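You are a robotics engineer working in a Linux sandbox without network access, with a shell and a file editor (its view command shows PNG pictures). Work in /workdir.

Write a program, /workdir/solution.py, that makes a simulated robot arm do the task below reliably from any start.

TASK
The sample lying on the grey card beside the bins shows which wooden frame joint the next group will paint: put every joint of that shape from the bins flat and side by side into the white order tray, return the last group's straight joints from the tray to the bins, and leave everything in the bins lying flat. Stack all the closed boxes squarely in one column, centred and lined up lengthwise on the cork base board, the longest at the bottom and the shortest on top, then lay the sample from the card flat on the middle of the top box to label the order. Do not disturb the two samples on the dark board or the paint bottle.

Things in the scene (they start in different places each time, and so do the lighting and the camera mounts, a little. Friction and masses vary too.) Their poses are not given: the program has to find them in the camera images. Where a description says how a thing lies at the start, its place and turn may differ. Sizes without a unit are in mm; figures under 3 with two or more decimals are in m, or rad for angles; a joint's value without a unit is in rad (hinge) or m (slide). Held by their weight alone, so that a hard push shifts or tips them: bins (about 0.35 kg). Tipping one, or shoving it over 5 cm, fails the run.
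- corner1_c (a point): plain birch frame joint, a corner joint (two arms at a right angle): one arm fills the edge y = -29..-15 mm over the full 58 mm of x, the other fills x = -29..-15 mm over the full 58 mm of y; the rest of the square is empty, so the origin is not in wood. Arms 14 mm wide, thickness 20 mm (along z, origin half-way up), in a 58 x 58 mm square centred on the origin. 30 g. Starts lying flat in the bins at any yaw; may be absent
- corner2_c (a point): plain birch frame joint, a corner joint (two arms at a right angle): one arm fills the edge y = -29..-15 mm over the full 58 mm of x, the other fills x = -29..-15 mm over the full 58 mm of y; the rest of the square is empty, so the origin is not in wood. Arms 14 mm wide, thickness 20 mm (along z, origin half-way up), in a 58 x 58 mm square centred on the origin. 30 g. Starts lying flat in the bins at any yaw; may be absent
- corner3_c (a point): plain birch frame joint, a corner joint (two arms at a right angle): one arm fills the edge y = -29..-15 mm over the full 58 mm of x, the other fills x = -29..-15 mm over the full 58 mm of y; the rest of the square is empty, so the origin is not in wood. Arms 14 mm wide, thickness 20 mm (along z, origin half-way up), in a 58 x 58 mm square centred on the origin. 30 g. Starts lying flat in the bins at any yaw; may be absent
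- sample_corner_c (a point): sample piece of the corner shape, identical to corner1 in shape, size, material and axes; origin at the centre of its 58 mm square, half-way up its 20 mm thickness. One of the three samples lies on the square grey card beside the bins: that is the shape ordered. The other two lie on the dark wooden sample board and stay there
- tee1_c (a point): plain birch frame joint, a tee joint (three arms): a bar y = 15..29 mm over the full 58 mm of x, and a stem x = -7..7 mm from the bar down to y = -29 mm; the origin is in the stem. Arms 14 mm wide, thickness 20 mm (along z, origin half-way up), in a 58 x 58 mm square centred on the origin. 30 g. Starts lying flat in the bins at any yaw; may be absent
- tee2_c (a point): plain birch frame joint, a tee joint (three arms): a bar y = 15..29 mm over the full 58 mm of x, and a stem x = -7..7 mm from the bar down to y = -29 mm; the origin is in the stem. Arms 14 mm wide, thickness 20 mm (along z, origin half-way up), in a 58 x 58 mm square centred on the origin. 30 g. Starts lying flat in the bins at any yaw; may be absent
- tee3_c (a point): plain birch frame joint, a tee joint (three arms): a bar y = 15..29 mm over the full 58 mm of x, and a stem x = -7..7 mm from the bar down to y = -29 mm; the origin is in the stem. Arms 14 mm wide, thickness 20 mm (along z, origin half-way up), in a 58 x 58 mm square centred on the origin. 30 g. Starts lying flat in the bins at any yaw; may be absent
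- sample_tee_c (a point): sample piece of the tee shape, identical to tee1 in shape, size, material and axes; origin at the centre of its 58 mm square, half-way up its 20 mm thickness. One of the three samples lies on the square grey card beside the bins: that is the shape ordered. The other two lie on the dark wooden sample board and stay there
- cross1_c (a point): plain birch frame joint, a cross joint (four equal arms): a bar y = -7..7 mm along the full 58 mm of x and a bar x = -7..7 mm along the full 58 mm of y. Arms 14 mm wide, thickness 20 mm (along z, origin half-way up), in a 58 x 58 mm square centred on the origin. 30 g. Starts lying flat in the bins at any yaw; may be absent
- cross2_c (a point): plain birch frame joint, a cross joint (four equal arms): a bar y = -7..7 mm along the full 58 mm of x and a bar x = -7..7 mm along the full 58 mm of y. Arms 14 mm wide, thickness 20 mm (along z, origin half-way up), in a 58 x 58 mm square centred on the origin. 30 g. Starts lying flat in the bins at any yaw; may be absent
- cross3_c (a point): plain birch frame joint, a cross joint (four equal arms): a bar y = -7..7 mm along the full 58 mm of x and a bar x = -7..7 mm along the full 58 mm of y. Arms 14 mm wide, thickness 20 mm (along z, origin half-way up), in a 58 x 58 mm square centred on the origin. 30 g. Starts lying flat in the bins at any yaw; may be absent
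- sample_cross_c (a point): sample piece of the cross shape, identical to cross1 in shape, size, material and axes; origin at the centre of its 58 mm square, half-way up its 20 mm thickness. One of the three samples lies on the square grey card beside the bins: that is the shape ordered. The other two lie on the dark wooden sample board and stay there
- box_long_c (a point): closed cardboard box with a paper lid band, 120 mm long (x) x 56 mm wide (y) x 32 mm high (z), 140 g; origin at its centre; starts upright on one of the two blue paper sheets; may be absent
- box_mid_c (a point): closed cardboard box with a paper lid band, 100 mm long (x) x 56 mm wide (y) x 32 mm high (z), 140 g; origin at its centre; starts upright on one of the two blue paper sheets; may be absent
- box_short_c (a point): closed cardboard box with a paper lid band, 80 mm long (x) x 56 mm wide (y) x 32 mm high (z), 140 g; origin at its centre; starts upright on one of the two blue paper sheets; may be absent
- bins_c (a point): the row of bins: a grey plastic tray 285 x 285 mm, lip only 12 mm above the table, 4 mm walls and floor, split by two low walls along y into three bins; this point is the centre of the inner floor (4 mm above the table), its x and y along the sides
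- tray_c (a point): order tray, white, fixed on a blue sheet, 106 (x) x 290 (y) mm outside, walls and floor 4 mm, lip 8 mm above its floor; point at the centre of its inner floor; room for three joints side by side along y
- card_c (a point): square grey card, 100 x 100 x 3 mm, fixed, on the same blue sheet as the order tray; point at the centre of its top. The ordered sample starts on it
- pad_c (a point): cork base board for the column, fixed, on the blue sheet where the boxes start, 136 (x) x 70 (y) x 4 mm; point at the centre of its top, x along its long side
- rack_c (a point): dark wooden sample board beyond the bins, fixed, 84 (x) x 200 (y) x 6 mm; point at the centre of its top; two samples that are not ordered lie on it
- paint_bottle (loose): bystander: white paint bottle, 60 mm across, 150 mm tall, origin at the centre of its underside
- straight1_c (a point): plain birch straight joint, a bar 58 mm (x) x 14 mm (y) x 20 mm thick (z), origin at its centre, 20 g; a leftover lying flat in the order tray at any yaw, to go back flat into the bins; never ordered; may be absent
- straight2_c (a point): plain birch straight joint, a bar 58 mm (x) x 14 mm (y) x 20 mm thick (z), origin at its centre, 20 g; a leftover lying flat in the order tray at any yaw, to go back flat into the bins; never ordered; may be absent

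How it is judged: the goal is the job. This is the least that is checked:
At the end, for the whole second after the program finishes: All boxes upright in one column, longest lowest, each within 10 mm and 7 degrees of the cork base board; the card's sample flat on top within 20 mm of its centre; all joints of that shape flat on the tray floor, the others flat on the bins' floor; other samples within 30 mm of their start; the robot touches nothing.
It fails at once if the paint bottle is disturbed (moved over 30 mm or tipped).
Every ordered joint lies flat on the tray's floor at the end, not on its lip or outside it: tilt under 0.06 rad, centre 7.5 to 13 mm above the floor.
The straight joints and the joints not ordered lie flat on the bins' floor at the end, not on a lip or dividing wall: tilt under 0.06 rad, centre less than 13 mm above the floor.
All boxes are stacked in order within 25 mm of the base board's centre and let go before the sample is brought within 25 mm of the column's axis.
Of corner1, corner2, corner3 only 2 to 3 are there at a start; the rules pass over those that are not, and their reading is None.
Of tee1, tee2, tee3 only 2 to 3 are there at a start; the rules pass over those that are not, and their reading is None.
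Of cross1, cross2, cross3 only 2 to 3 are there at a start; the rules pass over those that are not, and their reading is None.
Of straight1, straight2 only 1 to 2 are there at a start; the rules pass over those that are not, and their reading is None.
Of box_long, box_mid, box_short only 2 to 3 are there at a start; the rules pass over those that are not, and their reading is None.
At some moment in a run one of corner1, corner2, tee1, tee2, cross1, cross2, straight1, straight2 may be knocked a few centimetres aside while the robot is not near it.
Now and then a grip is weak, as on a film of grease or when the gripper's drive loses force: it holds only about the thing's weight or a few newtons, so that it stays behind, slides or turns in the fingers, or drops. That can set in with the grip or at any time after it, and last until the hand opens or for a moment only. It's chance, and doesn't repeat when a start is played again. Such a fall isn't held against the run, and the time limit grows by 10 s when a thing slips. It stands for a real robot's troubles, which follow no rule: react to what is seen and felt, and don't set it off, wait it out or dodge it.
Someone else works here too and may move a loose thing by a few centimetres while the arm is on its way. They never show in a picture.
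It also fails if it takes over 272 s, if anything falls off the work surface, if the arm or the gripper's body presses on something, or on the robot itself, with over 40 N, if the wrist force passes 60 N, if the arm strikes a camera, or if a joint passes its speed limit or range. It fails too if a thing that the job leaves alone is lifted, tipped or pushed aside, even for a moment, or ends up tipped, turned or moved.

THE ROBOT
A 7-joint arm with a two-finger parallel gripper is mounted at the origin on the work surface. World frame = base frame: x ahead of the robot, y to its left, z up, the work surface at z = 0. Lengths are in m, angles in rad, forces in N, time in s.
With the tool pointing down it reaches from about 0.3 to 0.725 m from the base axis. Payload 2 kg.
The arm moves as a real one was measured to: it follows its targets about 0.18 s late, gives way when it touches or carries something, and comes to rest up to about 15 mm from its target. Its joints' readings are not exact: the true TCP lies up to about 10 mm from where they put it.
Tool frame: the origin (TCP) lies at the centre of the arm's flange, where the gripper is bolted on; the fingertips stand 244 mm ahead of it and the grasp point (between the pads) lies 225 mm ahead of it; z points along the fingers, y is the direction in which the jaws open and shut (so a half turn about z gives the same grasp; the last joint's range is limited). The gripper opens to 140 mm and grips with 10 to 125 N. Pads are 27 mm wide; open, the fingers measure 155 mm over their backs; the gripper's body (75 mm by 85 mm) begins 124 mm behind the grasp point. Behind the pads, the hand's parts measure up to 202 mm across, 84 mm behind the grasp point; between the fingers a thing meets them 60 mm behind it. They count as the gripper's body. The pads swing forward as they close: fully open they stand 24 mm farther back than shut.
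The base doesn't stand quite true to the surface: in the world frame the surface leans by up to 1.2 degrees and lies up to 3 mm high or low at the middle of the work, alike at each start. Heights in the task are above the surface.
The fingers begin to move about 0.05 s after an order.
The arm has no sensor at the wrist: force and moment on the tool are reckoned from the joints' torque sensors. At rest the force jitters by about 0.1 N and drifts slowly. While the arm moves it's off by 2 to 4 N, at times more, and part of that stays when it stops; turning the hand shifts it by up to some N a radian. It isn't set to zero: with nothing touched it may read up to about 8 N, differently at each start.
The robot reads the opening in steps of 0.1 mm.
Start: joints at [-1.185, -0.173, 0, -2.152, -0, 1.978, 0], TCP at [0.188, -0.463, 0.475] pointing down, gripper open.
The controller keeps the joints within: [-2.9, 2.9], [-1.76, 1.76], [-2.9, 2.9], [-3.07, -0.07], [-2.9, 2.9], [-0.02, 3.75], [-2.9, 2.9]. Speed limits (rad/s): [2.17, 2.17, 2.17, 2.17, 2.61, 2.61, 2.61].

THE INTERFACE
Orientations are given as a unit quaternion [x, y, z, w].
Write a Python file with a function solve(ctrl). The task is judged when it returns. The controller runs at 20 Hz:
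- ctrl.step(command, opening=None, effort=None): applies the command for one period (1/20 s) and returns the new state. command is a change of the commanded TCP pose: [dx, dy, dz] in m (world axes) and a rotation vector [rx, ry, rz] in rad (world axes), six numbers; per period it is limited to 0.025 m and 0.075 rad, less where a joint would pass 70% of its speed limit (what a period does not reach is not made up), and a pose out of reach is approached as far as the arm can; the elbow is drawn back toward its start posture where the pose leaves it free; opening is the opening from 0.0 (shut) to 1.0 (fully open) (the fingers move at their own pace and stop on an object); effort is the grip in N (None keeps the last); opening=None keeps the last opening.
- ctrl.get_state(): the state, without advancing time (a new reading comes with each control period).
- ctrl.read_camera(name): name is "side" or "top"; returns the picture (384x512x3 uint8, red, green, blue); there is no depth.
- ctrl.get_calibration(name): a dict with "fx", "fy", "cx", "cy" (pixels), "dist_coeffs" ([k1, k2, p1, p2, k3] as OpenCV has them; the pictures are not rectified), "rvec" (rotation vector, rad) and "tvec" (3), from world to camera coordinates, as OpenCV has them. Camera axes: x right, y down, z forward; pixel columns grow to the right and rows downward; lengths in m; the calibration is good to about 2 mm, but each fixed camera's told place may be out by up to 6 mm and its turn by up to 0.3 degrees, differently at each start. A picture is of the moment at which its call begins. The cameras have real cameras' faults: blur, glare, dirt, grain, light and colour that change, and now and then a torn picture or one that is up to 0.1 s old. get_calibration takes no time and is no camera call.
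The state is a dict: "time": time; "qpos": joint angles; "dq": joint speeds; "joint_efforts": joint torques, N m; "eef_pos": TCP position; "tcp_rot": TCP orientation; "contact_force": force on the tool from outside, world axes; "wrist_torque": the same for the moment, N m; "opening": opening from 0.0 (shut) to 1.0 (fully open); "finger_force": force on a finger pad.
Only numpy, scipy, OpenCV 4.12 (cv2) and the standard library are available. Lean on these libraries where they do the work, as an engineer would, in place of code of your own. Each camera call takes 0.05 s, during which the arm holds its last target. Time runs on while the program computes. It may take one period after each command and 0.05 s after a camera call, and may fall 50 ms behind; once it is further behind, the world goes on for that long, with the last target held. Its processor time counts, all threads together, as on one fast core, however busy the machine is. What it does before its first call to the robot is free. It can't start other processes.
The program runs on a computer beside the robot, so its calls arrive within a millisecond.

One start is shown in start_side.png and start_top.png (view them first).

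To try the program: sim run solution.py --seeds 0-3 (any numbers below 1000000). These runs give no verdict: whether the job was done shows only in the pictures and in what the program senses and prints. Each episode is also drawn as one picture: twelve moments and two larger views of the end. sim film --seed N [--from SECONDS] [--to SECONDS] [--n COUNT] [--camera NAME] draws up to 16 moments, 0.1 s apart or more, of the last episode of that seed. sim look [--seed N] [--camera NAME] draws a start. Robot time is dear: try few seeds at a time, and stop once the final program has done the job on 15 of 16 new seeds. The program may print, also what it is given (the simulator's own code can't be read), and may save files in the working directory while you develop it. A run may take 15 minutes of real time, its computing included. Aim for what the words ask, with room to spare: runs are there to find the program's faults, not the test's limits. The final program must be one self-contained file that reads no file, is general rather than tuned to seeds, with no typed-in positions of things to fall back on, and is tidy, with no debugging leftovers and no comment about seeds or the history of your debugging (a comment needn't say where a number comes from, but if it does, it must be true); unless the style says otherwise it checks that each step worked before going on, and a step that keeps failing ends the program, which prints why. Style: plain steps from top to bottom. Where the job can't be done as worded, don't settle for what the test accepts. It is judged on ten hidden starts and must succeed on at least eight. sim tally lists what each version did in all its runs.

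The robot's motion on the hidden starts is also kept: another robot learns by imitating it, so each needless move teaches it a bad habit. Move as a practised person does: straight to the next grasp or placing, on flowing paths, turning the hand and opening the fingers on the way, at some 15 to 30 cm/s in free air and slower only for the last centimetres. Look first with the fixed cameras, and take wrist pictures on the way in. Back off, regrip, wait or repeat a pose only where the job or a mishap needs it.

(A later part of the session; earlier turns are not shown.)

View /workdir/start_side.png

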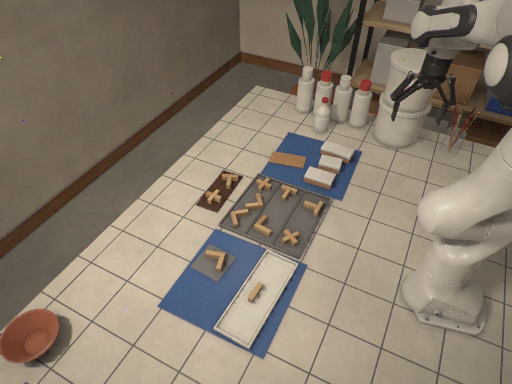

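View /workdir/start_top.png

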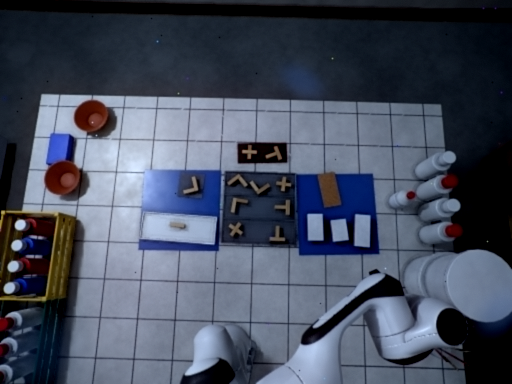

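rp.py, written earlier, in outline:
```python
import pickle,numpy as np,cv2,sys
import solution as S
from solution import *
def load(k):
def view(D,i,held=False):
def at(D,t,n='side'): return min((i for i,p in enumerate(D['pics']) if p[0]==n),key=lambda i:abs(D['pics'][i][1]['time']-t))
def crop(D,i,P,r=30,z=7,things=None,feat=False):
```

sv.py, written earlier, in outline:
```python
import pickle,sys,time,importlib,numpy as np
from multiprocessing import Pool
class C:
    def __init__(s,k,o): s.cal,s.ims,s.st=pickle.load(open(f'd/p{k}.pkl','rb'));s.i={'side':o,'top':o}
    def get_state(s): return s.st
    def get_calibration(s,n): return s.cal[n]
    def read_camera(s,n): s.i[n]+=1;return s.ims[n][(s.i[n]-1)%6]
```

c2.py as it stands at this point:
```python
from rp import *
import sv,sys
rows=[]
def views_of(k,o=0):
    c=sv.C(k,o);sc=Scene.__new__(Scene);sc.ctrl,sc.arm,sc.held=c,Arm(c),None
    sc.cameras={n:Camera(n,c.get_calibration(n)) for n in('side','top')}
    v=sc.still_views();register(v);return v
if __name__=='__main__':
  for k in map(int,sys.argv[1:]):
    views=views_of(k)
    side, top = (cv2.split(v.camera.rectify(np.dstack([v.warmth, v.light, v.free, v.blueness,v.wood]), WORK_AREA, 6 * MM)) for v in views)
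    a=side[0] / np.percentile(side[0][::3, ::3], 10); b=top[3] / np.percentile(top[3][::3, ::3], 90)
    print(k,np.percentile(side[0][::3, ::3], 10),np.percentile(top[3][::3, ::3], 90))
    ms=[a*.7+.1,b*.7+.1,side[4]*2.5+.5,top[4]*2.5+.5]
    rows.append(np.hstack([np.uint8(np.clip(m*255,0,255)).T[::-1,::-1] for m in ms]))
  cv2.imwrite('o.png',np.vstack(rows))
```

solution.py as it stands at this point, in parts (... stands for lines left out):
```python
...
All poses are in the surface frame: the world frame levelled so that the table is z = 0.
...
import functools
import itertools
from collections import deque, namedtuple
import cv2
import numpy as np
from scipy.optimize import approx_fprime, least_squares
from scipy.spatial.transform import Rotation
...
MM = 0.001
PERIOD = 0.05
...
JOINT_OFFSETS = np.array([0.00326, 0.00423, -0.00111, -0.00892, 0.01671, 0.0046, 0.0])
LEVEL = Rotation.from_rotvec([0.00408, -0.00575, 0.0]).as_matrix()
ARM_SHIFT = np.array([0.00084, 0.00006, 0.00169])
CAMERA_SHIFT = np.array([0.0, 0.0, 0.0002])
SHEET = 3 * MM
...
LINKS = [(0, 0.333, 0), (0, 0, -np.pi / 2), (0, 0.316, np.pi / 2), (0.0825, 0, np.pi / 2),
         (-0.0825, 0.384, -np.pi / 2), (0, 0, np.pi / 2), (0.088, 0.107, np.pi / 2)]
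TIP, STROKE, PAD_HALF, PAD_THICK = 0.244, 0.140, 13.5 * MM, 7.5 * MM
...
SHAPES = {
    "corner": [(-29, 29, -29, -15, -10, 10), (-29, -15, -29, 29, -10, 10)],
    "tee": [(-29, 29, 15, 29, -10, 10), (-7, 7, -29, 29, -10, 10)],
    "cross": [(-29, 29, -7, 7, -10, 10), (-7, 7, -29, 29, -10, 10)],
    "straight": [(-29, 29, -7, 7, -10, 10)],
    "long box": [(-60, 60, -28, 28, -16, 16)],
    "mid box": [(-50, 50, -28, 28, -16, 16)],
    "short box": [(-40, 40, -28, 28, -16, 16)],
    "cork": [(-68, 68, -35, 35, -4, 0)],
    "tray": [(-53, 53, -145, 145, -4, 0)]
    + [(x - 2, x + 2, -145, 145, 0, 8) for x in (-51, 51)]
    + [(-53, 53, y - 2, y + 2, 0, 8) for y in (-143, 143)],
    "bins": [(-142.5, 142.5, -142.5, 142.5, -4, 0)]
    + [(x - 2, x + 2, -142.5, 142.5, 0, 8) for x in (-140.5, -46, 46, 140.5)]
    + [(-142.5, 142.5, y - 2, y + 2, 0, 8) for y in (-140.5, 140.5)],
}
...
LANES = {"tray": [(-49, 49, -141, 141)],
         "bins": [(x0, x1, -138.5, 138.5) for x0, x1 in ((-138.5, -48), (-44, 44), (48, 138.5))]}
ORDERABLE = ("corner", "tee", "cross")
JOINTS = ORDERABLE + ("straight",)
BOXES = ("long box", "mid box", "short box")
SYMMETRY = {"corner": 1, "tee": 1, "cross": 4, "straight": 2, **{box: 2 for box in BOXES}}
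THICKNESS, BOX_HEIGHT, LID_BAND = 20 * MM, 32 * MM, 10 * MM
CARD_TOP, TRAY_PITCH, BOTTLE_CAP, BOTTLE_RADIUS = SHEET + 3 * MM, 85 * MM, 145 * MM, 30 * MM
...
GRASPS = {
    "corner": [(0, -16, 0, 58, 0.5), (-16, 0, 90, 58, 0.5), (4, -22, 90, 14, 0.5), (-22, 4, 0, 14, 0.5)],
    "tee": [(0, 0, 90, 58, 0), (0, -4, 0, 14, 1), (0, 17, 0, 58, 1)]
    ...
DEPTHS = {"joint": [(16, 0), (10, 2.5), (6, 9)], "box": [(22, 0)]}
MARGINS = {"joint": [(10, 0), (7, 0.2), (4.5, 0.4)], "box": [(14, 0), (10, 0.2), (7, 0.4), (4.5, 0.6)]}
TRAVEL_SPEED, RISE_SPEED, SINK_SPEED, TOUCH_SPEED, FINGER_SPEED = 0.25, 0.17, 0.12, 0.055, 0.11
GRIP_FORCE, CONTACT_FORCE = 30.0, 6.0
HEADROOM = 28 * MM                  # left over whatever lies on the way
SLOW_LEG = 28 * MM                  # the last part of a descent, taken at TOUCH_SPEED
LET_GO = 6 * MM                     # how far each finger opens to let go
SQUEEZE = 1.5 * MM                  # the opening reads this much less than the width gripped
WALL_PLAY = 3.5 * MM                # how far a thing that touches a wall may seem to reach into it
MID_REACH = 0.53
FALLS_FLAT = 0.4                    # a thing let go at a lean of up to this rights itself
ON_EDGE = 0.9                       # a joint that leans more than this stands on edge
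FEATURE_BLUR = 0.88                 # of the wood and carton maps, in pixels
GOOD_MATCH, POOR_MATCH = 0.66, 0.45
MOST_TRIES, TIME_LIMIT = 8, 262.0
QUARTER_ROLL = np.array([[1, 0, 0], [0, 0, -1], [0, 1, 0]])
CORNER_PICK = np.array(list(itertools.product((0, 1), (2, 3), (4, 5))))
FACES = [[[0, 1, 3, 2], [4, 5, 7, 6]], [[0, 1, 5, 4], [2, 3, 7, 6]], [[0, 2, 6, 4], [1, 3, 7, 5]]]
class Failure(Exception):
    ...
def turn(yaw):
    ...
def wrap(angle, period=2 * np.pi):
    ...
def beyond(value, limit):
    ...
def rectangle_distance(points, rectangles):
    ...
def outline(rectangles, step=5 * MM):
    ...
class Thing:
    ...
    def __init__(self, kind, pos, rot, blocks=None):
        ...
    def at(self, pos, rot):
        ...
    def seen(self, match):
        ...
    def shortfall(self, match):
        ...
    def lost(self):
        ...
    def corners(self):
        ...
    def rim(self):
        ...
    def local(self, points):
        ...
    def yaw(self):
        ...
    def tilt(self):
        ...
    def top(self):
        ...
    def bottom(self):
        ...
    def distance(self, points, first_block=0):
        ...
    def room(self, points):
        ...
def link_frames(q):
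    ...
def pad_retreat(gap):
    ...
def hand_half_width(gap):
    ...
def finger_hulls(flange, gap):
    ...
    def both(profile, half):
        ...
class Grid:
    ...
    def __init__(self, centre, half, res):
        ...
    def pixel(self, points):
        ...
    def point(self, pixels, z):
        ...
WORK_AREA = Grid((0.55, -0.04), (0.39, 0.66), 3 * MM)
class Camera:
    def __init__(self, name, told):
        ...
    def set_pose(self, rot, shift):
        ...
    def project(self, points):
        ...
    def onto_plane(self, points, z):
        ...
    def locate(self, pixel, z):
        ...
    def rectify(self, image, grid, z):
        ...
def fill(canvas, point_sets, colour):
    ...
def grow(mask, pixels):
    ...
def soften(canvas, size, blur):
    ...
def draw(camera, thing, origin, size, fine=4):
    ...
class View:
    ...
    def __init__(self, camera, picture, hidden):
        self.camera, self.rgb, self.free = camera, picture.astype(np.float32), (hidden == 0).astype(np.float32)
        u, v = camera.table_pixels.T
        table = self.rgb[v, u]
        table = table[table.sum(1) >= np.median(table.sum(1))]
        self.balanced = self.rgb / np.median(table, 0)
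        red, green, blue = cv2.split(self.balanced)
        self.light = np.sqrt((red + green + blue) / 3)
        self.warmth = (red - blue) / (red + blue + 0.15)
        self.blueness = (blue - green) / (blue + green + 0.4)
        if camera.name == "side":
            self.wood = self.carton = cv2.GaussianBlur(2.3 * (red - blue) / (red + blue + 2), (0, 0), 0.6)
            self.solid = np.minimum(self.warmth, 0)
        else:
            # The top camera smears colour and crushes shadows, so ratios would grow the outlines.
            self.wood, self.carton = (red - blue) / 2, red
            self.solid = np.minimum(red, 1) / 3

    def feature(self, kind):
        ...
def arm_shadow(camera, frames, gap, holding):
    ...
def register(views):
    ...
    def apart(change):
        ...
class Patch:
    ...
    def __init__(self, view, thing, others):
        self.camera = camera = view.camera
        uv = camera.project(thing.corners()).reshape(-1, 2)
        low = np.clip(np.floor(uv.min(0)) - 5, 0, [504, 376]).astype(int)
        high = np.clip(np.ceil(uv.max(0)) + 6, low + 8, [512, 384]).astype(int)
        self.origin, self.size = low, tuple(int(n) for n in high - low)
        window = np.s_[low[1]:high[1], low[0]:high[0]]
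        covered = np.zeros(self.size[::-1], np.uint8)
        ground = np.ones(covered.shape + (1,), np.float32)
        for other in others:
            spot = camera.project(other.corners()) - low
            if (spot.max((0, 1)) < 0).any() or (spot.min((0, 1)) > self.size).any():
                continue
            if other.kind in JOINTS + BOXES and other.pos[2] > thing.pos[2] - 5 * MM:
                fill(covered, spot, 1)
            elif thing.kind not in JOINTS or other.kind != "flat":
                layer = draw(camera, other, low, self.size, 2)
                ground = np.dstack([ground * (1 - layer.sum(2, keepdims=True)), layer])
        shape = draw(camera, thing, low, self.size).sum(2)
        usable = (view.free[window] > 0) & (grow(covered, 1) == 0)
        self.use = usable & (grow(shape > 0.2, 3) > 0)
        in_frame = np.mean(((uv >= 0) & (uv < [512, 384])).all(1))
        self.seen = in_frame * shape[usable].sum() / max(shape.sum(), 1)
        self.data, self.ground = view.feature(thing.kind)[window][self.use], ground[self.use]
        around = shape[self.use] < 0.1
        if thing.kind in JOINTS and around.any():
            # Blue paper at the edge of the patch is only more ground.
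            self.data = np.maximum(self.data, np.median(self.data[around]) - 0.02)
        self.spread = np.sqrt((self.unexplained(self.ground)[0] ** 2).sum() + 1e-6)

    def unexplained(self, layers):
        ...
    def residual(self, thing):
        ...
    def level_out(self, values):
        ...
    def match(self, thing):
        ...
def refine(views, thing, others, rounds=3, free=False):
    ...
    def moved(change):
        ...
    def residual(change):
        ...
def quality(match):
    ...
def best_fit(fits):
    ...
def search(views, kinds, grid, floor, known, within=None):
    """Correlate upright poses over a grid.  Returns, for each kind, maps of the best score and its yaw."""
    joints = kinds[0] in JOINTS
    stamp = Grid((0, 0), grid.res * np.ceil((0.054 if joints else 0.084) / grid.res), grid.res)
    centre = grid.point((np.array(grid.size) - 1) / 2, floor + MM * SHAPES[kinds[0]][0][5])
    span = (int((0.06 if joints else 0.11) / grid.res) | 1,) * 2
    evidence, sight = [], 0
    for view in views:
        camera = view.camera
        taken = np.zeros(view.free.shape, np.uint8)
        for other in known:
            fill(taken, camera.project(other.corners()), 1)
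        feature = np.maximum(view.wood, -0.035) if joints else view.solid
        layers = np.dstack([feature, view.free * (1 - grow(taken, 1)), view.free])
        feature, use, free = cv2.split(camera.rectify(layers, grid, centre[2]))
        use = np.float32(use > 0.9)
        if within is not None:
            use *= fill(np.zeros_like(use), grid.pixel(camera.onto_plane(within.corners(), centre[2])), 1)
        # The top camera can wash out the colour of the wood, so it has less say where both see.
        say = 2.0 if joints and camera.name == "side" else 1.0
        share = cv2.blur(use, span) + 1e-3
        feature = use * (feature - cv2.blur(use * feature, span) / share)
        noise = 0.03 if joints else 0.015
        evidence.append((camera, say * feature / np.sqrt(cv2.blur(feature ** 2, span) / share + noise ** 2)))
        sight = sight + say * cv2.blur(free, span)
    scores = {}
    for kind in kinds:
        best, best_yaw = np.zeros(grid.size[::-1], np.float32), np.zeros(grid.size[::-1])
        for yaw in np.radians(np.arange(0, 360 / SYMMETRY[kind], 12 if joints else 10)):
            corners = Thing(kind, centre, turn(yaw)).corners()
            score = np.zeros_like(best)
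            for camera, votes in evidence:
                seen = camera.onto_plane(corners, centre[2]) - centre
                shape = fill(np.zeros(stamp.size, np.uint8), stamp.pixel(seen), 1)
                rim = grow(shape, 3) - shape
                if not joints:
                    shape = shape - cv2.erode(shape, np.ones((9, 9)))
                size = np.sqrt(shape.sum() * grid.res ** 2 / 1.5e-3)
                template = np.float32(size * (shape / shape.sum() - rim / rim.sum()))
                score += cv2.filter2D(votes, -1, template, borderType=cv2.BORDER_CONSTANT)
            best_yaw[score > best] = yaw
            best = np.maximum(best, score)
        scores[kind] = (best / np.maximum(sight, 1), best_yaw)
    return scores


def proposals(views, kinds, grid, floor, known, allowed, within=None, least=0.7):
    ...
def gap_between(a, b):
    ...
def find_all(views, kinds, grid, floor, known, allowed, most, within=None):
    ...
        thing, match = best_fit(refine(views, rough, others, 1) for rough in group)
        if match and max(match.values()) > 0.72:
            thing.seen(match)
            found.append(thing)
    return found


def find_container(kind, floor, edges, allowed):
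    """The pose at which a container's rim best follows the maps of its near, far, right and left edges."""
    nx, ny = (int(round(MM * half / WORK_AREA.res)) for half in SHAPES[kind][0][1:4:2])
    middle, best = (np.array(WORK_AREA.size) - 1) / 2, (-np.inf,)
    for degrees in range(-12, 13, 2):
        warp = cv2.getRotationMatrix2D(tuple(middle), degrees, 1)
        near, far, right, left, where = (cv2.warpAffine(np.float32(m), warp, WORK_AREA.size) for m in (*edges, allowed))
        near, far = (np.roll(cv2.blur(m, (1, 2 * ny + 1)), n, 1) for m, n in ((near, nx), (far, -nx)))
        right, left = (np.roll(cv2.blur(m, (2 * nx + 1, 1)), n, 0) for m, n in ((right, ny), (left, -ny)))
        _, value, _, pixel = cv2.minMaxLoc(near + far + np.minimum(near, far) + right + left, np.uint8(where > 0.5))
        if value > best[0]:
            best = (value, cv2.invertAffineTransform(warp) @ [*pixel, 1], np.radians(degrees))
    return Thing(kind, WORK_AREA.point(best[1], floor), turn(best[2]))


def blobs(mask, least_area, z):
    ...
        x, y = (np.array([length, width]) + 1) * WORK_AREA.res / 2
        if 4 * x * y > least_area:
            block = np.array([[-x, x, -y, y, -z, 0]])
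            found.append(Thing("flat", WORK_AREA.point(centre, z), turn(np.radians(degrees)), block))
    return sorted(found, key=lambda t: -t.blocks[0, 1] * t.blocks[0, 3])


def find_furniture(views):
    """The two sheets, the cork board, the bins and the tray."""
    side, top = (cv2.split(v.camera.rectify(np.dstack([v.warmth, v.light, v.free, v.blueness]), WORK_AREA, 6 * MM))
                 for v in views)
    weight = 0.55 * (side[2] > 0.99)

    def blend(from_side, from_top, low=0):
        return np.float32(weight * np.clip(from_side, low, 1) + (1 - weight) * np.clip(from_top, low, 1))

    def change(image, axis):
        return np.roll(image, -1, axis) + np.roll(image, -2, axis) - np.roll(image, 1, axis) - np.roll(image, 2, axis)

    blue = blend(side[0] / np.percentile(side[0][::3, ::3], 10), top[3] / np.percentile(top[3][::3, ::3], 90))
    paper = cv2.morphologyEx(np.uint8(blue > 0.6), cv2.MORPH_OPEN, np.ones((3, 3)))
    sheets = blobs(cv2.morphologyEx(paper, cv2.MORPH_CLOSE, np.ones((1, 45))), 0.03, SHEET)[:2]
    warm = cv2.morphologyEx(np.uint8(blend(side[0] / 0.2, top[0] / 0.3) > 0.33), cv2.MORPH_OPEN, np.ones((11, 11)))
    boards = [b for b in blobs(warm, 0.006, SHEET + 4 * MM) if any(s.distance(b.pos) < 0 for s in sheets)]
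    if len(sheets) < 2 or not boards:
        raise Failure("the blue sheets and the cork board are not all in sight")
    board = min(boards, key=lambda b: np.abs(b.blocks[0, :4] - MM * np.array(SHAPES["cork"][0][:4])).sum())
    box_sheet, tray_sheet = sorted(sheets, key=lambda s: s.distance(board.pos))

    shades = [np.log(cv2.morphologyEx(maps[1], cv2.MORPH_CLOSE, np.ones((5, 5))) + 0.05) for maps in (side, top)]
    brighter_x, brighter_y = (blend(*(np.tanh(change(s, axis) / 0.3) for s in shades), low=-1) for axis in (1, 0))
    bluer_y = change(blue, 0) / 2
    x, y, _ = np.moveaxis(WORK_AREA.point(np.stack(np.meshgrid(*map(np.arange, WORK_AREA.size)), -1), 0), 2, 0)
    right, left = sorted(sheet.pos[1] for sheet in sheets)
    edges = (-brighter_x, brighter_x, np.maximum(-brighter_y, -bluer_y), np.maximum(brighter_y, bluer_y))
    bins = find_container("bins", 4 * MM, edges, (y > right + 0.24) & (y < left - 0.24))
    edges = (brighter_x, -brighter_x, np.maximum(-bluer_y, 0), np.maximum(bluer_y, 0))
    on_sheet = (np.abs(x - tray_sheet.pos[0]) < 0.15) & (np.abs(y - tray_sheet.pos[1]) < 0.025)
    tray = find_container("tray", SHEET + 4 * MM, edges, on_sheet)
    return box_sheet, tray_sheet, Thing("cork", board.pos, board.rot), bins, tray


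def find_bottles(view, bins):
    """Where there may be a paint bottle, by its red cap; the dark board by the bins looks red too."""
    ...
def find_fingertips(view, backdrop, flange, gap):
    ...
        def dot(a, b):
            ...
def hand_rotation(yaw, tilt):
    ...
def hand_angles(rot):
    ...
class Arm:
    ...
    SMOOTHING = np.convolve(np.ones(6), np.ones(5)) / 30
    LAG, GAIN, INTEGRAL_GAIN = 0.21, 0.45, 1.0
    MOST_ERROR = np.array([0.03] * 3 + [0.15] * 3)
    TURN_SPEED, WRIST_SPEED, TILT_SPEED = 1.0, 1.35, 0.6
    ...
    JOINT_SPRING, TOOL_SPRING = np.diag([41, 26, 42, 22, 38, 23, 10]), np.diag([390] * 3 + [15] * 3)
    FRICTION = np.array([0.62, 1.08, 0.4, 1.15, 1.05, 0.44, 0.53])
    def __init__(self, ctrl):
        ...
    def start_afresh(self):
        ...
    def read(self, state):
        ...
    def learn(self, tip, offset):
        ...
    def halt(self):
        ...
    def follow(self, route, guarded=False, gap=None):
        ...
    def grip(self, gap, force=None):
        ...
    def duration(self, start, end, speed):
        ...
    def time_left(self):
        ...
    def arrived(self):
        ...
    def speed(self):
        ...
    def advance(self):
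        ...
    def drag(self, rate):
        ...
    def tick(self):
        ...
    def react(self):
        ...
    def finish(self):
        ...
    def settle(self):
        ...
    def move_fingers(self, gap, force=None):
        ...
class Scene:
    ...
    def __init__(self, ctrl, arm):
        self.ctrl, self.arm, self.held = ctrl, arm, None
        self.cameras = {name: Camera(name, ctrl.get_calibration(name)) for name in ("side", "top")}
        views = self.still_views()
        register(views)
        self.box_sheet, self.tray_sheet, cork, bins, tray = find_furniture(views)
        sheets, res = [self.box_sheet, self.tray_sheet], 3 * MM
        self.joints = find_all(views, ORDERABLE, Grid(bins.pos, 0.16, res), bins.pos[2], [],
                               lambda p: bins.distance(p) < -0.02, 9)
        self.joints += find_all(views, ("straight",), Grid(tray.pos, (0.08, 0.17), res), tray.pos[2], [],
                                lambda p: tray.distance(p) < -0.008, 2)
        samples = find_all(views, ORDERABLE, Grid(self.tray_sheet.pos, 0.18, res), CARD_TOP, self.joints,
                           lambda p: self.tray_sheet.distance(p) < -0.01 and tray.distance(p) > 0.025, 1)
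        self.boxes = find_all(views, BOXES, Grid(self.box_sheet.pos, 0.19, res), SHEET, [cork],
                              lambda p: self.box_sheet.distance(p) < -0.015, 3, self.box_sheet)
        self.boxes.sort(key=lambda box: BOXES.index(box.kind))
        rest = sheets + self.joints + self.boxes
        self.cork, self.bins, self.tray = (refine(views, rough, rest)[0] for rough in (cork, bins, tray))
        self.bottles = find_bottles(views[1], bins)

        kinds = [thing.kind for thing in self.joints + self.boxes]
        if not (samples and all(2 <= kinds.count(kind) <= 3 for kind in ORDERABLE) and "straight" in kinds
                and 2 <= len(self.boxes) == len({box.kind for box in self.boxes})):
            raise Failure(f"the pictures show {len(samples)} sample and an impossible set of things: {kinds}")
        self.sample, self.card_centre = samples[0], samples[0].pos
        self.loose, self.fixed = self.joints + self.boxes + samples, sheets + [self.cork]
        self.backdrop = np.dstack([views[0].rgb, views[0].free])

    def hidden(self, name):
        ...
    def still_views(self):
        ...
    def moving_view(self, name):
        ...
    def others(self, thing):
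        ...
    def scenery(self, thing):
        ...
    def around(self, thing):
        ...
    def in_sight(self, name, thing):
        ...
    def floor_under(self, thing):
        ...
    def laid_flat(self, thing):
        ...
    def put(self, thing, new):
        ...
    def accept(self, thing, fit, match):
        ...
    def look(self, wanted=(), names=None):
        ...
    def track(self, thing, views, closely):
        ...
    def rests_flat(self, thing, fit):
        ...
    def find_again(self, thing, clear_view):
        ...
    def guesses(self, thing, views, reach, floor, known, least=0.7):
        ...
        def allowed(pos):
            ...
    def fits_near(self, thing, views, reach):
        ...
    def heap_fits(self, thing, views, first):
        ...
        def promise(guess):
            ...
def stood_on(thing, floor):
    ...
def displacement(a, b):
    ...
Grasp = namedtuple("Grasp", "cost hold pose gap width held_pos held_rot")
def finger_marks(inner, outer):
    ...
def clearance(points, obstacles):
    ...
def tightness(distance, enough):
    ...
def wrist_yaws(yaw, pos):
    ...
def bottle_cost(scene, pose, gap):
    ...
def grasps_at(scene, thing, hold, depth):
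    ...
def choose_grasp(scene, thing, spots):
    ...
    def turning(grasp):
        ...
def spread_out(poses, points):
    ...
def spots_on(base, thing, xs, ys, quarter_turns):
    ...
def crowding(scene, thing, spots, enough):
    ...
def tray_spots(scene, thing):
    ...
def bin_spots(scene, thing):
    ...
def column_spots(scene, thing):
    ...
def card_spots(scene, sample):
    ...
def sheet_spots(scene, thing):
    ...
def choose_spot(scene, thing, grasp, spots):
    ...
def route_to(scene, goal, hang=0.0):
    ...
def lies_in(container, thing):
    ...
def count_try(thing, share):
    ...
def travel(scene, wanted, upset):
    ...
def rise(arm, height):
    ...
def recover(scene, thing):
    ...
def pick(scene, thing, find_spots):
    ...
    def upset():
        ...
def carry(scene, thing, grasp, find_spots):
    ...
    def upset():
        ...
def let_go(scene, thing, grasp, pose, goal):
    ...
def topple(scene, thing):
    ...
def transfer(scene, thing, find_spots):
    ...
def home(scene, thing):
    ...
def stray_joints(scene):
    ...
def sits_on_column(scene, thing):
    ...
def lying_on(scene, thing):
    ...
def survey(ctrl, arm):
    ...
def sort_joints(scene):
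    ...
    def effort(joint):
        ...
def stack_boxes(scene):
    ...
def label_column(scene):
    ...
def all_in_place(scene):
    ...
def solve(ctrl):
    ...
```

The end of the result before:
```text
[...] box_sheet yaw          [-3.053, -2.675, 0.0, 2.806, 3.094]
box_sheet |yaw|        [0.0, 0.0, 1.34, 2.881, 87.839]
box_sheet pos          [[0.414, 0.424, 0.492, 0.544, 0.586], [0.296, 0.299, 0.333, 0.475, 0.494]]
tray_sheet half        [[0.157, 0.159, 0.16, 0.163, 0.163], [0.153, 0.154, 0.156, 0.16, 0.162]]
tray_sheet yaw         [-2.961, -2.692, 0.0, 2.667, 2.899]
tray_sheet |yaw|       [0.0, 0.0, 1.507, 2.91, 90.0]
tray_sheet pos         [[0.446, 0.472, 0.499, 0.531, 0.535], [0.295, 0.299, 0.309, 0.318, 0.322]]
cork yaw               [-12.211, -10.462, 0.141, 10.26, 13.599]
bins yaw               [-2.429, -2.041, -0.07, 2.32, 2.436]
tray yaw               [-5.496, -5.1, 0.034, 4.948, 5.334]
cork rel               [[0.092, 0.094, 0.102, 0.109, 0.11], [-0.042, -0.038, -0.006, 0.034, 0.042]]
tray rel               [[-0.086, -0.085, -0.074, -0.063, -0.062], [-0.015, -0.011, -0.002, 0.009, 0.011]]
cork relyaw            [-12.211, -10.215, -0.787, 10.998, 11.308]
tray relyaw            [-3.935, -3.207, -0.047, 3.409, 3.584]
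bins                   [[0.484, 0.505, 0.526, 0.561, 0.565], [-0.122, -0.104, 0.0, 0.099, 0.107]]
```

```bash
cd /workdir && export OPENBLAS_NUM_THREADS=1 && cat ed.py && grep -n '"flat"' solution.py && cat > e17.py <<'E'
from ed import *
F='solution.py'
rep(F,'''    "cork": [(-68, 68, -35, 35, -4, 0)],
''','''    "sheet": [(-159, 159, -155, 155, -3, 0)],
    "cork": [(-68, 68, -35, 35, -4, 0)],
''')
swap(F,'find_container','''def find_rectangle(kind, height, edges, allowed):
    """The pose at which a thing's outline best follows the maps of its near, far, right and left edges."""
    nx, ny = (int(round(MM * half / WORK_AREA.res)) for half in SHAPES[kind][0][1:4:2])
    middle, best = (np.array(WORK_AREA.size) - 1) / 2, (-np.inf,)
    for degrees in np.arange(-16, 17, 2) if kind == "cork" else np.arange(-9, 10, 1.5):
        warp = cv2.getRotationMatrix2D(tuple(middle), float(degrees), 1)
        near, far, right, left, where = (cv2.warpAffine(np.float32(m), warp, WORK_AREA.size) for m in (*edges, allowed))
        near, far = (np.roll(cv2.blur(m, (1, 2 * ny + 1)), n, 1) for m, n in ((near, nx), (far, -nx)))
        right, left = (np.roll(cv2.blur(m, (2 * nx + 1, 1)), n, 0) for m, n in ((right, ny), (left, -ny)))
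        _, value, _, pixel = cv2.minMaxLoc(near + far + np.minimum(near, far) + right + left, np.uint8(where > 0.5))
        if value > best[0]:
            best = (value, cv2.invertAffineTransform(warp) @ [*pixel, 1], np.radians(degrees))
    return Thing(kind, WORK_AREA.point(best[1], height), turn(best[2]))
''')
swap(F,'find_furniture','''def find_furniture(views):
    """The two sheets, the cork board, the bins and the tray, by their edges, which glare changes little."""
    def change(image, axis):
        return np.roll(image, -1, axis) + np.roll(image, -2, axis) - np.roll(image, 1, axis) - np.roll(image, 2, axis)

    steps, sight = 0, 1e-3
    for view in views:
        layers = np.dstack([view.light, view.blueness, view.warmth, view.free])
        light, blueness, warmth, free = cv2.split(view.camera.rectify(layers, WORK_AREA, 6 * MM))
        free = cv2.erode(np.uint8(free > 0.99), np.ones((7, 7)))
        shade = np.log(cv2.morphologyEx(light, cv2.MORPH_CLOSE, np.ones((5, 5))) + 0.05)
        brighter, bluer, warmer = (free * np.array([change(m, 1), change(m, 0)]) for m in (shade, blueness, warmth))
        bluer, warmer = (step / np.percentile(np.abs(step), 98.5) for step in (bluer, warmer))
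        steps, sight = steps + np.array([np.tanh(brighter / 0.3), np.tanh(bluer), np.tanh(warmer / 3)]), sight + free
    (brighter_x, brighter_y), (bluer_x, bluer_y), (warmer_x, warmer_y) = steps / sight
    places = WORK_AREA.point(np.stack(np.meshgrid(*map(np.arange, WORK_AREA.size)), -1), 0)
    y = places[..., 1]

    edges = (bluer_x, -bluer_x, bluer_y, -bluer_y)
    first = find_rectangle("sheet", SHEET, edges, np.ones_like(y))
    sheets = [first, find_rectangle("sheet", SHEET, edges, np.abs(y - first.pos[1]) > 0.55)]
    on_sheets = np.minimum(*(sheet.distance(places) for sheet in sheets)) < -0.025
    cork = find_rectangle("cork", SHEET + 4 * MM, (warmer_x, -warmer_x, warmer_y, -warmer_y), on_sheets)
    box_sheet, tray_sheet = sorted(sheets, key=lambda sheet: sheet.distance(cork.pos))

    right, left = sorted(sheet.pos[1] for sheet in sheets)
    edges = (-brighter_x, brighter_x, np.maximum(-brighter_y, -bluer_y), np.maximum(brighter_y, bluer_y))
    bins = find_rectangle("bins", 4 * MM, edges, (y > right + 0.28) & (y < left - 0.28))
    edges = (brighter_x, -brighter_x, np.maximum(-bluer_y, 0), np.maximum(bluer_y, 0))
    on_sheet = (tray_sheet.distance(places) < -0.04) & (np.abs(y - tray_sheet.pos[1]) < 0.025)
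    return box_sheet, tray_sheet, cork, bins, find_rectangle("tray", SHEET + 4 * MM, edges, on_sheet)
''')
rep(F,'''        self.blueness = (blue - green) / (blue + green + 0.4)
        if camera.name == "side":
''','''        if camera.name == "side":
            self.blueness = -self.warmth
''')
rep(F,'''            self.wood, self.carton = (red - blue) / 2, red
''','''            self.blueness = (blue - green) / (blue + green + 0.4)
            self.wood, self.carton = (red - blue) / 2, red
''')
rep(F,'other.kind != "flat"','other.kind != "sheet"')
rep(F,'''        feature = np.maximum(view.wood, -0.035) if joints else view.solid
        layers = np.dstack([feature, view.free * (1 - grow(taken, 1)), view.free])
        feature, use, free = cv2.split(camera.rectify(layers, grid, centre[2]))
''','''        layers = np.dstack([view.wood if joints else view.solid, view.free * (1 - grow(taken, 1)), view.free])
        feature, use, free = cv2.split(camera.rectify(layers, grid, centre[2]))
        if joints:
            # Blue paper is raised to the level of the grey or white ground nearby.
            ground = cv2.dilate(cv2.morphologyEx(feature, cv2.MORPH_OPEN, np.ones((15, 15))), np.ones((17, 17)))
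            feature = np.maximum(feature, np.minimum(ground, 0) - 0.02)
''')
E
python3 e17.py && cat > c4.py <<'E'
from rp import *
import sv,pickle,time
from c2 import views_of
from multiprocessing import Pool
ref=pickle.load(open('ref6.pkl','rb'))
def run(k):
    v=views_of(k);old=S.find_rectangle;mar=[]
    places = WORK_AREA.point(np.stack(np.meshgrid(*map(np.arange, WORK_AREA.size)), -1), 0)
    oml=cv2.minMaxLoc
    def val(kind,h,e,a):
        vals=[]
        def m(*x): r=oml(*x);vals.append(r[1]);return r
        cv2.minMaxLoc=m;t=old(kind,h,e,a);cv2.minMaxLoc=oml;return t,max(vals)
    def fr(kind,h,e,a):
        t,v1=val(kind,h,e,a)
        far=np.linalg.norm((places-t.pos)[...,:2],axis=-1)>.02
        if len(mar)==0: far&=np.abs(places[...,1]-t.pos[1])<.55
        u,v2=val(kind,h,e,(a>0)&far);mar.append([v1,v2/v1]);return t
    t0=time.process_time();f=find_furniture(v);dt=time.process_time()-t0
    S.find_rectangle=fr;find_furniture(v);S.find_rectangle=old
    d=[[np.linalg.norm((t.pos-ref[k][n].pos)[:2])*1e3,abs(np.degrees(wrap(t.yaw-ref[k][n].yaw,np.pi/2)))] if ref[k] else [0,0] for t,n in zip(f,('box_sheet','tray_sheet','cork','bins','tray'))]
    return np.c_[d,mar],dt
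if __name__=='__main__':
    with Pool(4) as p: o=p.map(run,range(132))
    print('time',max(x[1] for x in o));o=np.array([x[0] for x in o])
    for i,n in enumerate(('box_sheet','tray_sheet','cork','bins','tray')):
        for j,m in enumerate(('mm','deg','value','rival')):
            a=o[:,i,j]*(-1 if j==2 else 1);ix=np.argsort(-a)[:5];print(n,m,'med %.2f'%np.median(abs(a)),abs(a[ix]).round(2),ix)
E
python3 c4.py
```

```text
import re,sys
def swap(fn,name,new):
    s=open(fn).read()
    m=re.search(r'^( *)(def|class) %s\b.*?(?=^\1(def |class |@|# ---|[A-Z_]+ = )|^(def |class |# ---|[A-Z_]+ = )|\Z)'%name,s,re.S|re.M)
    gap='\n\n\n' if not m.group(1) or not s[m.end():].startswith(' ') else '\n\n'
    s=s[:m.start()]+(new.strip('\n')+gap if new.strip() else '')+s[m.end():]
    open(fn,'w').write(s.rstrip('\n')+'\n')
def rep(fn,a,b,n=1):
    s=open(fn).read(); assert s.count(a)==n,(s.count(a),a); open(fn,'w').write(s.replace(a,b))
436:            elif thing.kind not in JOINTS or other.kind != "flat":
617:            found.append(Thing("flat", WORK_AREA.point(centre, z), turn(np.radians(degrees)), block))
time 0.3895882999999998
box_sheet mm med 1.56 [6.26 5.41 5.39 4.74 4.5 ] [  4  51  97 130  17]
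box_sheet deg med 0.37 [1.5  1.5  1.32 1.15 1.04] [ 22  92 108  94  25]
box_sheet value med 3.42 [2.64 2.64 2.65 2.68 2.76] [ 51 105  94  70  34]
box_sheet rival med 0.65 [0.76 0.74 0.74 0.72 0.72] [ 35  51 111  52  46]
tray_sheet mm med 1.58 [12.25  5.39  5.26  4.91  4.46] [ 86  28  51  54 123]
tray_sheet deg med 0.35 [1.27 1.1  1.03 0.99 0.97] [ 15 118  37  30  67]
tray_sheet value med 3.04 [1.76 1.84 2.17 2.42 2.44] [ 70  97 105  94  51]
tray_sheet rival med 0.58 [0.78 0.74 0.74 0.74 0.73] [ 86  70 116  49  60]
cork mm med 1.49 [3.61 3.27 3.24 3.23 3.04] [ 49   3  62  15 103]
cork deg med 0.62 [2.84 2.38 2.34 2.12 2.06] [50 69 20 60 81]
cork value med 1.87 [1.33 1.39 1.47 1.48 1.48] [ 99 123  36  44  11]
cork rival med 0.53 [0.82 0.81 0.8  0.75 0.75] [ 18   2  62 115  91]
bins mm med 1.42 [4.67 4.49 4.48 4.06 3.82] [25 69  8 27 85]
bins deg med 0.39 [1.31 1.3  1.29 1.21 1.09] [ 78  81  45 110  60]
bins value med 3.86 [2.67 2.77 2.78 2.85 2.91] [69 65 25 28 54]
bins rival med 0.76 [0.99 0.9  0.86 0.85 0.85] [69 65 71 80 60]
tray mm med 3.22 [8.24 6.51 6.31 5.72 5.63] [ 60 105 112 115  77]
tray deg med 0.44 [1.33 1.22 1.2  1.06 1.06] [ 48  73 126  51  22]
tray value med 3.43 [2.78 2.79 2.8  2.89 2.92] [32 38 69 60 54]
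tray rival med 0.80 [0.98 0.95 0.93 0.93 0.92] [111  51  35  60  46]
```

```bash
cd /workdir && export OPENBLAS_NUM_THREADS=1 && cat > c5.py <<'E'
from rp import *
import sv,sys
from c2 import views_of
rows=[]
for k in map(int,sys.argv[1:]):
    v=views_of(k);old=S.find_rectangle;riv=[]
    places = WORK_AREA.point(np.stack(np.meshgrid(*map(np.arange, WORK_AREA.size)), -1), 0)
    def fr(kind,h,e,a):
        t=old(kind,h,e,a)
        if kind!='sheet': riv.append(old(kind,h,e,(a>0)&(np.linalg.norm((places-t.pos)[...,:2],axis=-1)>.02)))
        return t
    S.find_rectangle=fr;f=find_furniture(v);S.find_rectangle=old
    g=Grid((.53,0),(.22,.6),.0013);row=[]
    for w in v:
        im=w.camera.rectify(w.rgb,g,.006);im=np.uint8(np.clip(im*200/np.percentile(im,90),0,255)).copy()
        for ts,col in((riv,(255,0,0)),(f,(0,255,0))):
            for t in ts: cv2.polylines(im,[np.round(g.pixel(t.corners())[0][FACES[2][1]]*16).astype(np.int32)],True,col,1,8,4)
        im=np.ascontiguousarray(im.transpose(1,0,2)[::-1,::-1]);cv2.putText(im,str(k),(3,14),0,.5,(255,0,0));row.append(im)
    rows.append(np.hstack(row))
cv2.imwrite('o.png',np.vstack(rows)[...,::-1])
E
python3 c5.py 69 111 51 86 76
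```

View /workdir/o.png

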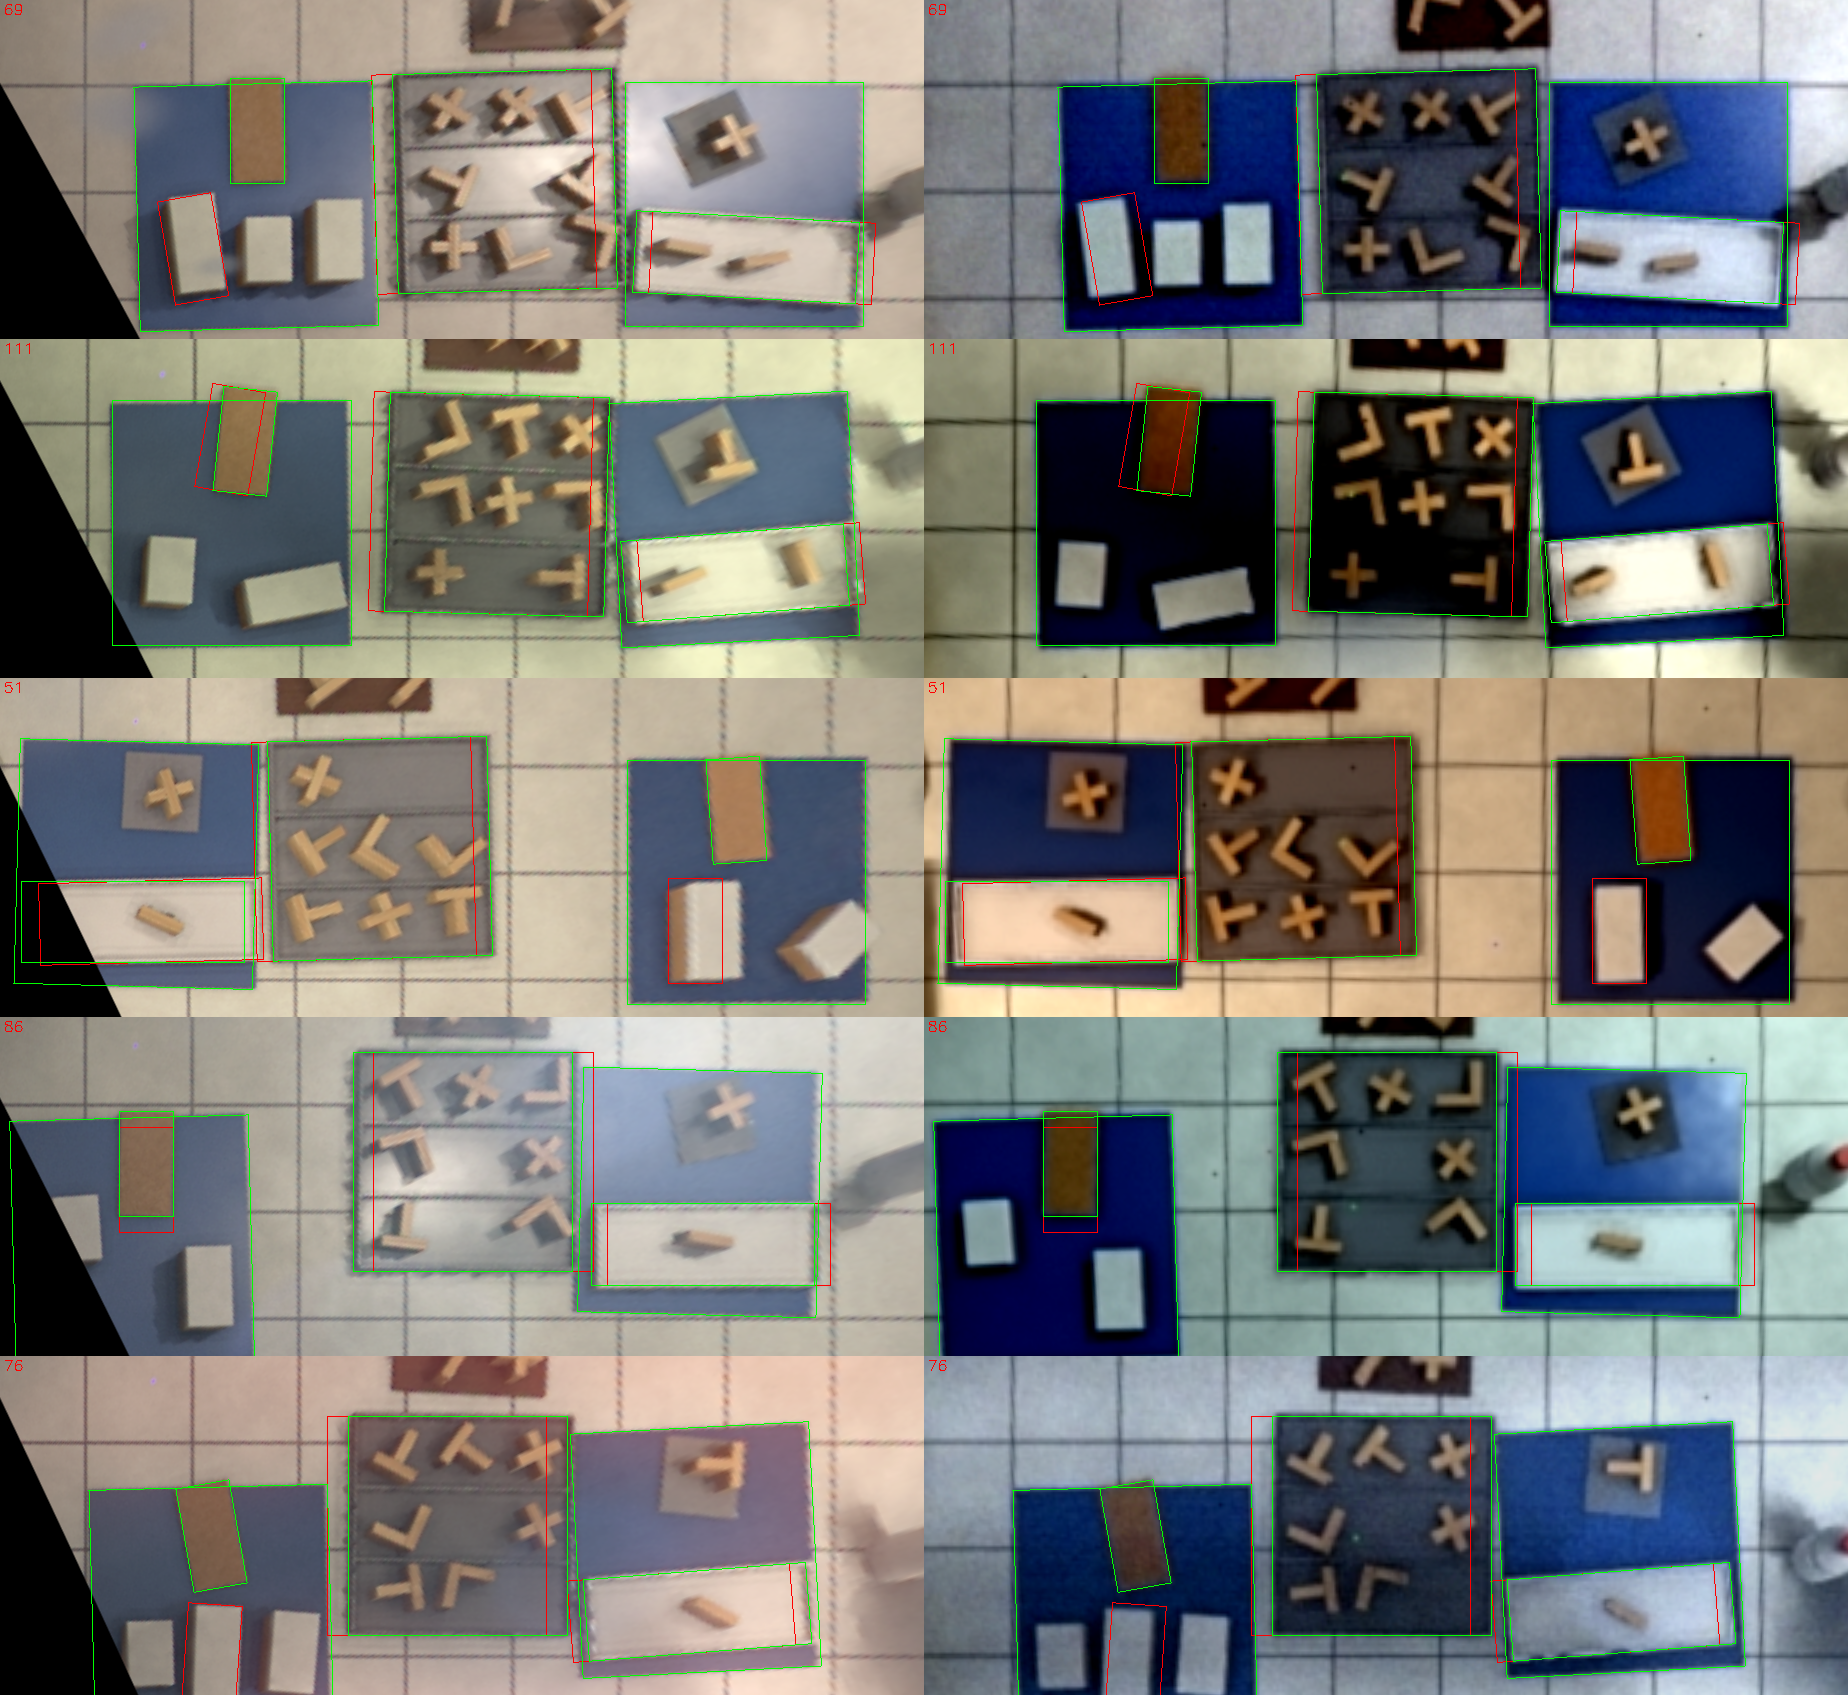

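```bash
cd /workdir && export OPENBLAS_NUM_THREADS=1 && cat > e18.py <<'E'
from ed import *
F='solution.py'
rep(F,"np.maximum(-brighter_y, -bluer_y), np.maximum(brighter_y, bluer_y))","np.maximum(-brighter_y, -bluer_y / 3), np.maximum(brighter_y, bluer_y / 3))")
rep(F,"edges = (brighter_x, -brighter_x, np.maximum(-bluer_y, 0), np.maximum(bluer_y, 0))","edges = (brighter_x, -brighter_x, np.maximum(brighter_y - bluer_y, 0), np.maximum(bluer_y - brighter_y, 0))")
E
python3 e18.py; python3 c4.py | tail -8; cat > c6.py <<'E'
from rp import *
import sv,pickle,time,sys
from multiprocessing import Pool
ref=pickle.load(open('ref6.pkl','rb'))
old=S.find_all
def run(a):
    k,o=a;out=[]
    def fa(views,kinds,grid,floor,known,allowed,most,within=None):
        found=old(views,kinds,grid,floor,known,allowed,most,within)
        pr=proposals(views,kinds,grid,floor,known,allowed,within,least=.4)
        true=[max([p.score for p in pr if p.kind==t.kind and np.linalg.norm(p.pos-t.pos)<.012],default=0) for t in found]
        false=[p for p in pr if all(gap_between(p,t)>-.003 for t in found)]
        m=refine(views,false[0],known+found+([within] if within else []),1)[1] if false else {}
        out.append([len(found),min(true,default=0),min(true,default=0)/max(true,default=1),min([max(t.usual.values()) for t in found],default=0),false[0].score if false else 0,max(m.values(),default=0)])
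        return found
    S.find_all=fa;c=sv.C(k,o)
    try: sc=Scene(c,Arm(c))
    except Failure as f: print(k,f);return out
    r=ref[k] if k<len(ref) else None
    if r:
        A=r['loose']+[r['cork'],r['bins'],r['tray']];B=sc.loose+[sc.cork,sc.bins,sc.tray]
        if len(A)!=len(B): print(k,o,'count',len(A),len(B))
        for t in A:
            u=min(B,key=lambda u:np.linalg.norm(u.pos-t.pos)+(u.kind!=t.kind));d=np.linalg.norm(u.pos-t.pos)*1e3;a=abs(np.degrees(wrap(u.yaw-t.yaw,2*np.pi/SYMMETRY.get(t.kind,2))))
            if u.kind!=t.kind or d>3 or a>(5 if t.kind in JOINTS else 2): print(k,o,t.kind,u.kind,'%.1f mm %.1f deg'%(d,a))
    return out
if __name__=='__main__':
    ks=list(range(int(sys.argv[1]),int(sys.argv[2])));jobs=[(k,o) for o in(0,3) for k in ks]
    with Pool(4) as p: o=np.array(p.map(run,jobs))
    K=np.array([j[0] for j in jobs])
    for i,n in enumerate(('bins','tray','card','boxes')):
        print(n,'count',o[:,i,0].sum())
        for j,m in enumerate(('true score','true ratio','true match','false score','false match'),1):
            a=o[:,i,j];ix=np.argsort(a if j<4 else -a)[:7];print('   ',m,a[ix].round(2),K[ix])
E
time python3 c6.py 0 132
```

```text
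bins mm med 1.65 [4.67 4.49 4.36 4.2  4.06] [25 69 65 32 27]
bins deg med 0.39 [1.31 1.3  1.28 1.23 1.21] [ 78  81   3 127 110]
bins value med 3.75 [2.42 2.64 2.64 2.78 2.83] [25 65 69 80 34]
bins rival med 0.70 [0.84 0.84 0.83 0.82 0.82] [23  8 65 48 69]
tray mm med 3.39 [22.96 18.13  8.83  7.29  6.75] [ 21  51 113  35  75]
tray deg med 0.45 [1.33 1.22 1.2  1.18 1.07] [ 48  73 126  64  34]
tray value med 4.21 [3.56 3.59 3.6  3.61 3.63] [120  32  21  60  51]
tray rival med 0.73 [0.99 0.91 0.91 0.91 0.9 ] [ 21  82 115 128  94]
116 0 count 14 15
51 0 tray tray 12.0 mm 0.0 deg
66 0 short box short box 0.7 mm 2.3 deg
21 0 tray tray 21.0 mm 0.0 deg
122 0 tray tray 3.4 mm 0.1 deg
51 3 tray tray 12.0 mm 0.0 deg
116 3 count 14 15
93 0 count 17 18
93 3 count 17 18
bins count 1978.0
    true score [1.19 1.21 1.32 1.34 1.38 1.39 1.4 ] [36 36 59 59 86 86 15]
    true ratio [0.69 0.71 0.71 0.72 0.72 0.72 0.77] [59 36 15 15 59 36 92]
    true match [0.77 0.77 0.81 0.82 0.84 0.85 0.85] [ 93  93  34  34 103 103  28]
    false score [0.88 0.87 0.86 0.86 0.76 0.75 0.56] [103   4   4 103 105 105  36]
    false match [0.63 0.61 0.6  0.58 0.42 0.41 0.39] [105   4 105   4 103  36 103]
tray count 388.0
    true score [1.04 1.05 1.07 1.09 1.12 1.12 1.16] [73 73 36 36  5  5 93]
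    true ratio [0.72 0.73 0.79 0.8  0.82 0.83 0.83] [ 73  73 118 118  33  95  95]
    true match [0.8  0.8  0.88 0.89 0.9  0.9  0.9 ] [ 36  36  90  90  87  87 103]
    false score [0.68 0.66 0.66 0.64 0.62 0.59 0.59] [ 43  43 121 121  96   5 126]
    false match [0.64 0.61 0.6  0.6  0.6  0.59 0.59] [99 65 65 27 27 77 95]
card count 264.0
    true score [1.33 1.34 1.35 1.4  1.41 1.42 1.42] [86 86 34 34 29 29 28]
    true ratio [1. 1. 1. 1. 1. 1. 1.] [0 1 2 3 4 5 6]
    true match [0.86 0.86 0.87 0.87 0.87 0.88 0.88] [ 33  18  33  18 111 104 117]
    false score [1.39 1.38 1.37 1.36 1.36 1.36 1.35] [ 51  51 107  43 127 107  14]
    false match [0.78 0.76 0.72 0.69 0.69 0.66 0.63] [56 56 44 44 90 90 24]
boxes count 652.0
    true score [1.72 1.74 1.74 1.75 1.75 1.83 1.84] [ 97  30  30 124 124  97  13]
    true ratio [0.68 0.68 0.69 0.7  0.7  0.7  0.71] [124 124  30  67  72  30  67]
    true match [0.91 0.91 0.91 0.91 0.92 0.93 0.93] [30 90 97 90 96 70 30]
    false score [0.9  0.9  0.89 0.89 0.89 0.88 0.88] [  2   3  79  51 118   2  79]
    false match [0.97 0.88 0.86 0.66 0.6  0.6  0.59] [  8  34  34  22  94  94 100]

real	2m3.507s
user	7m48.652s
sys	0m3.585s
```

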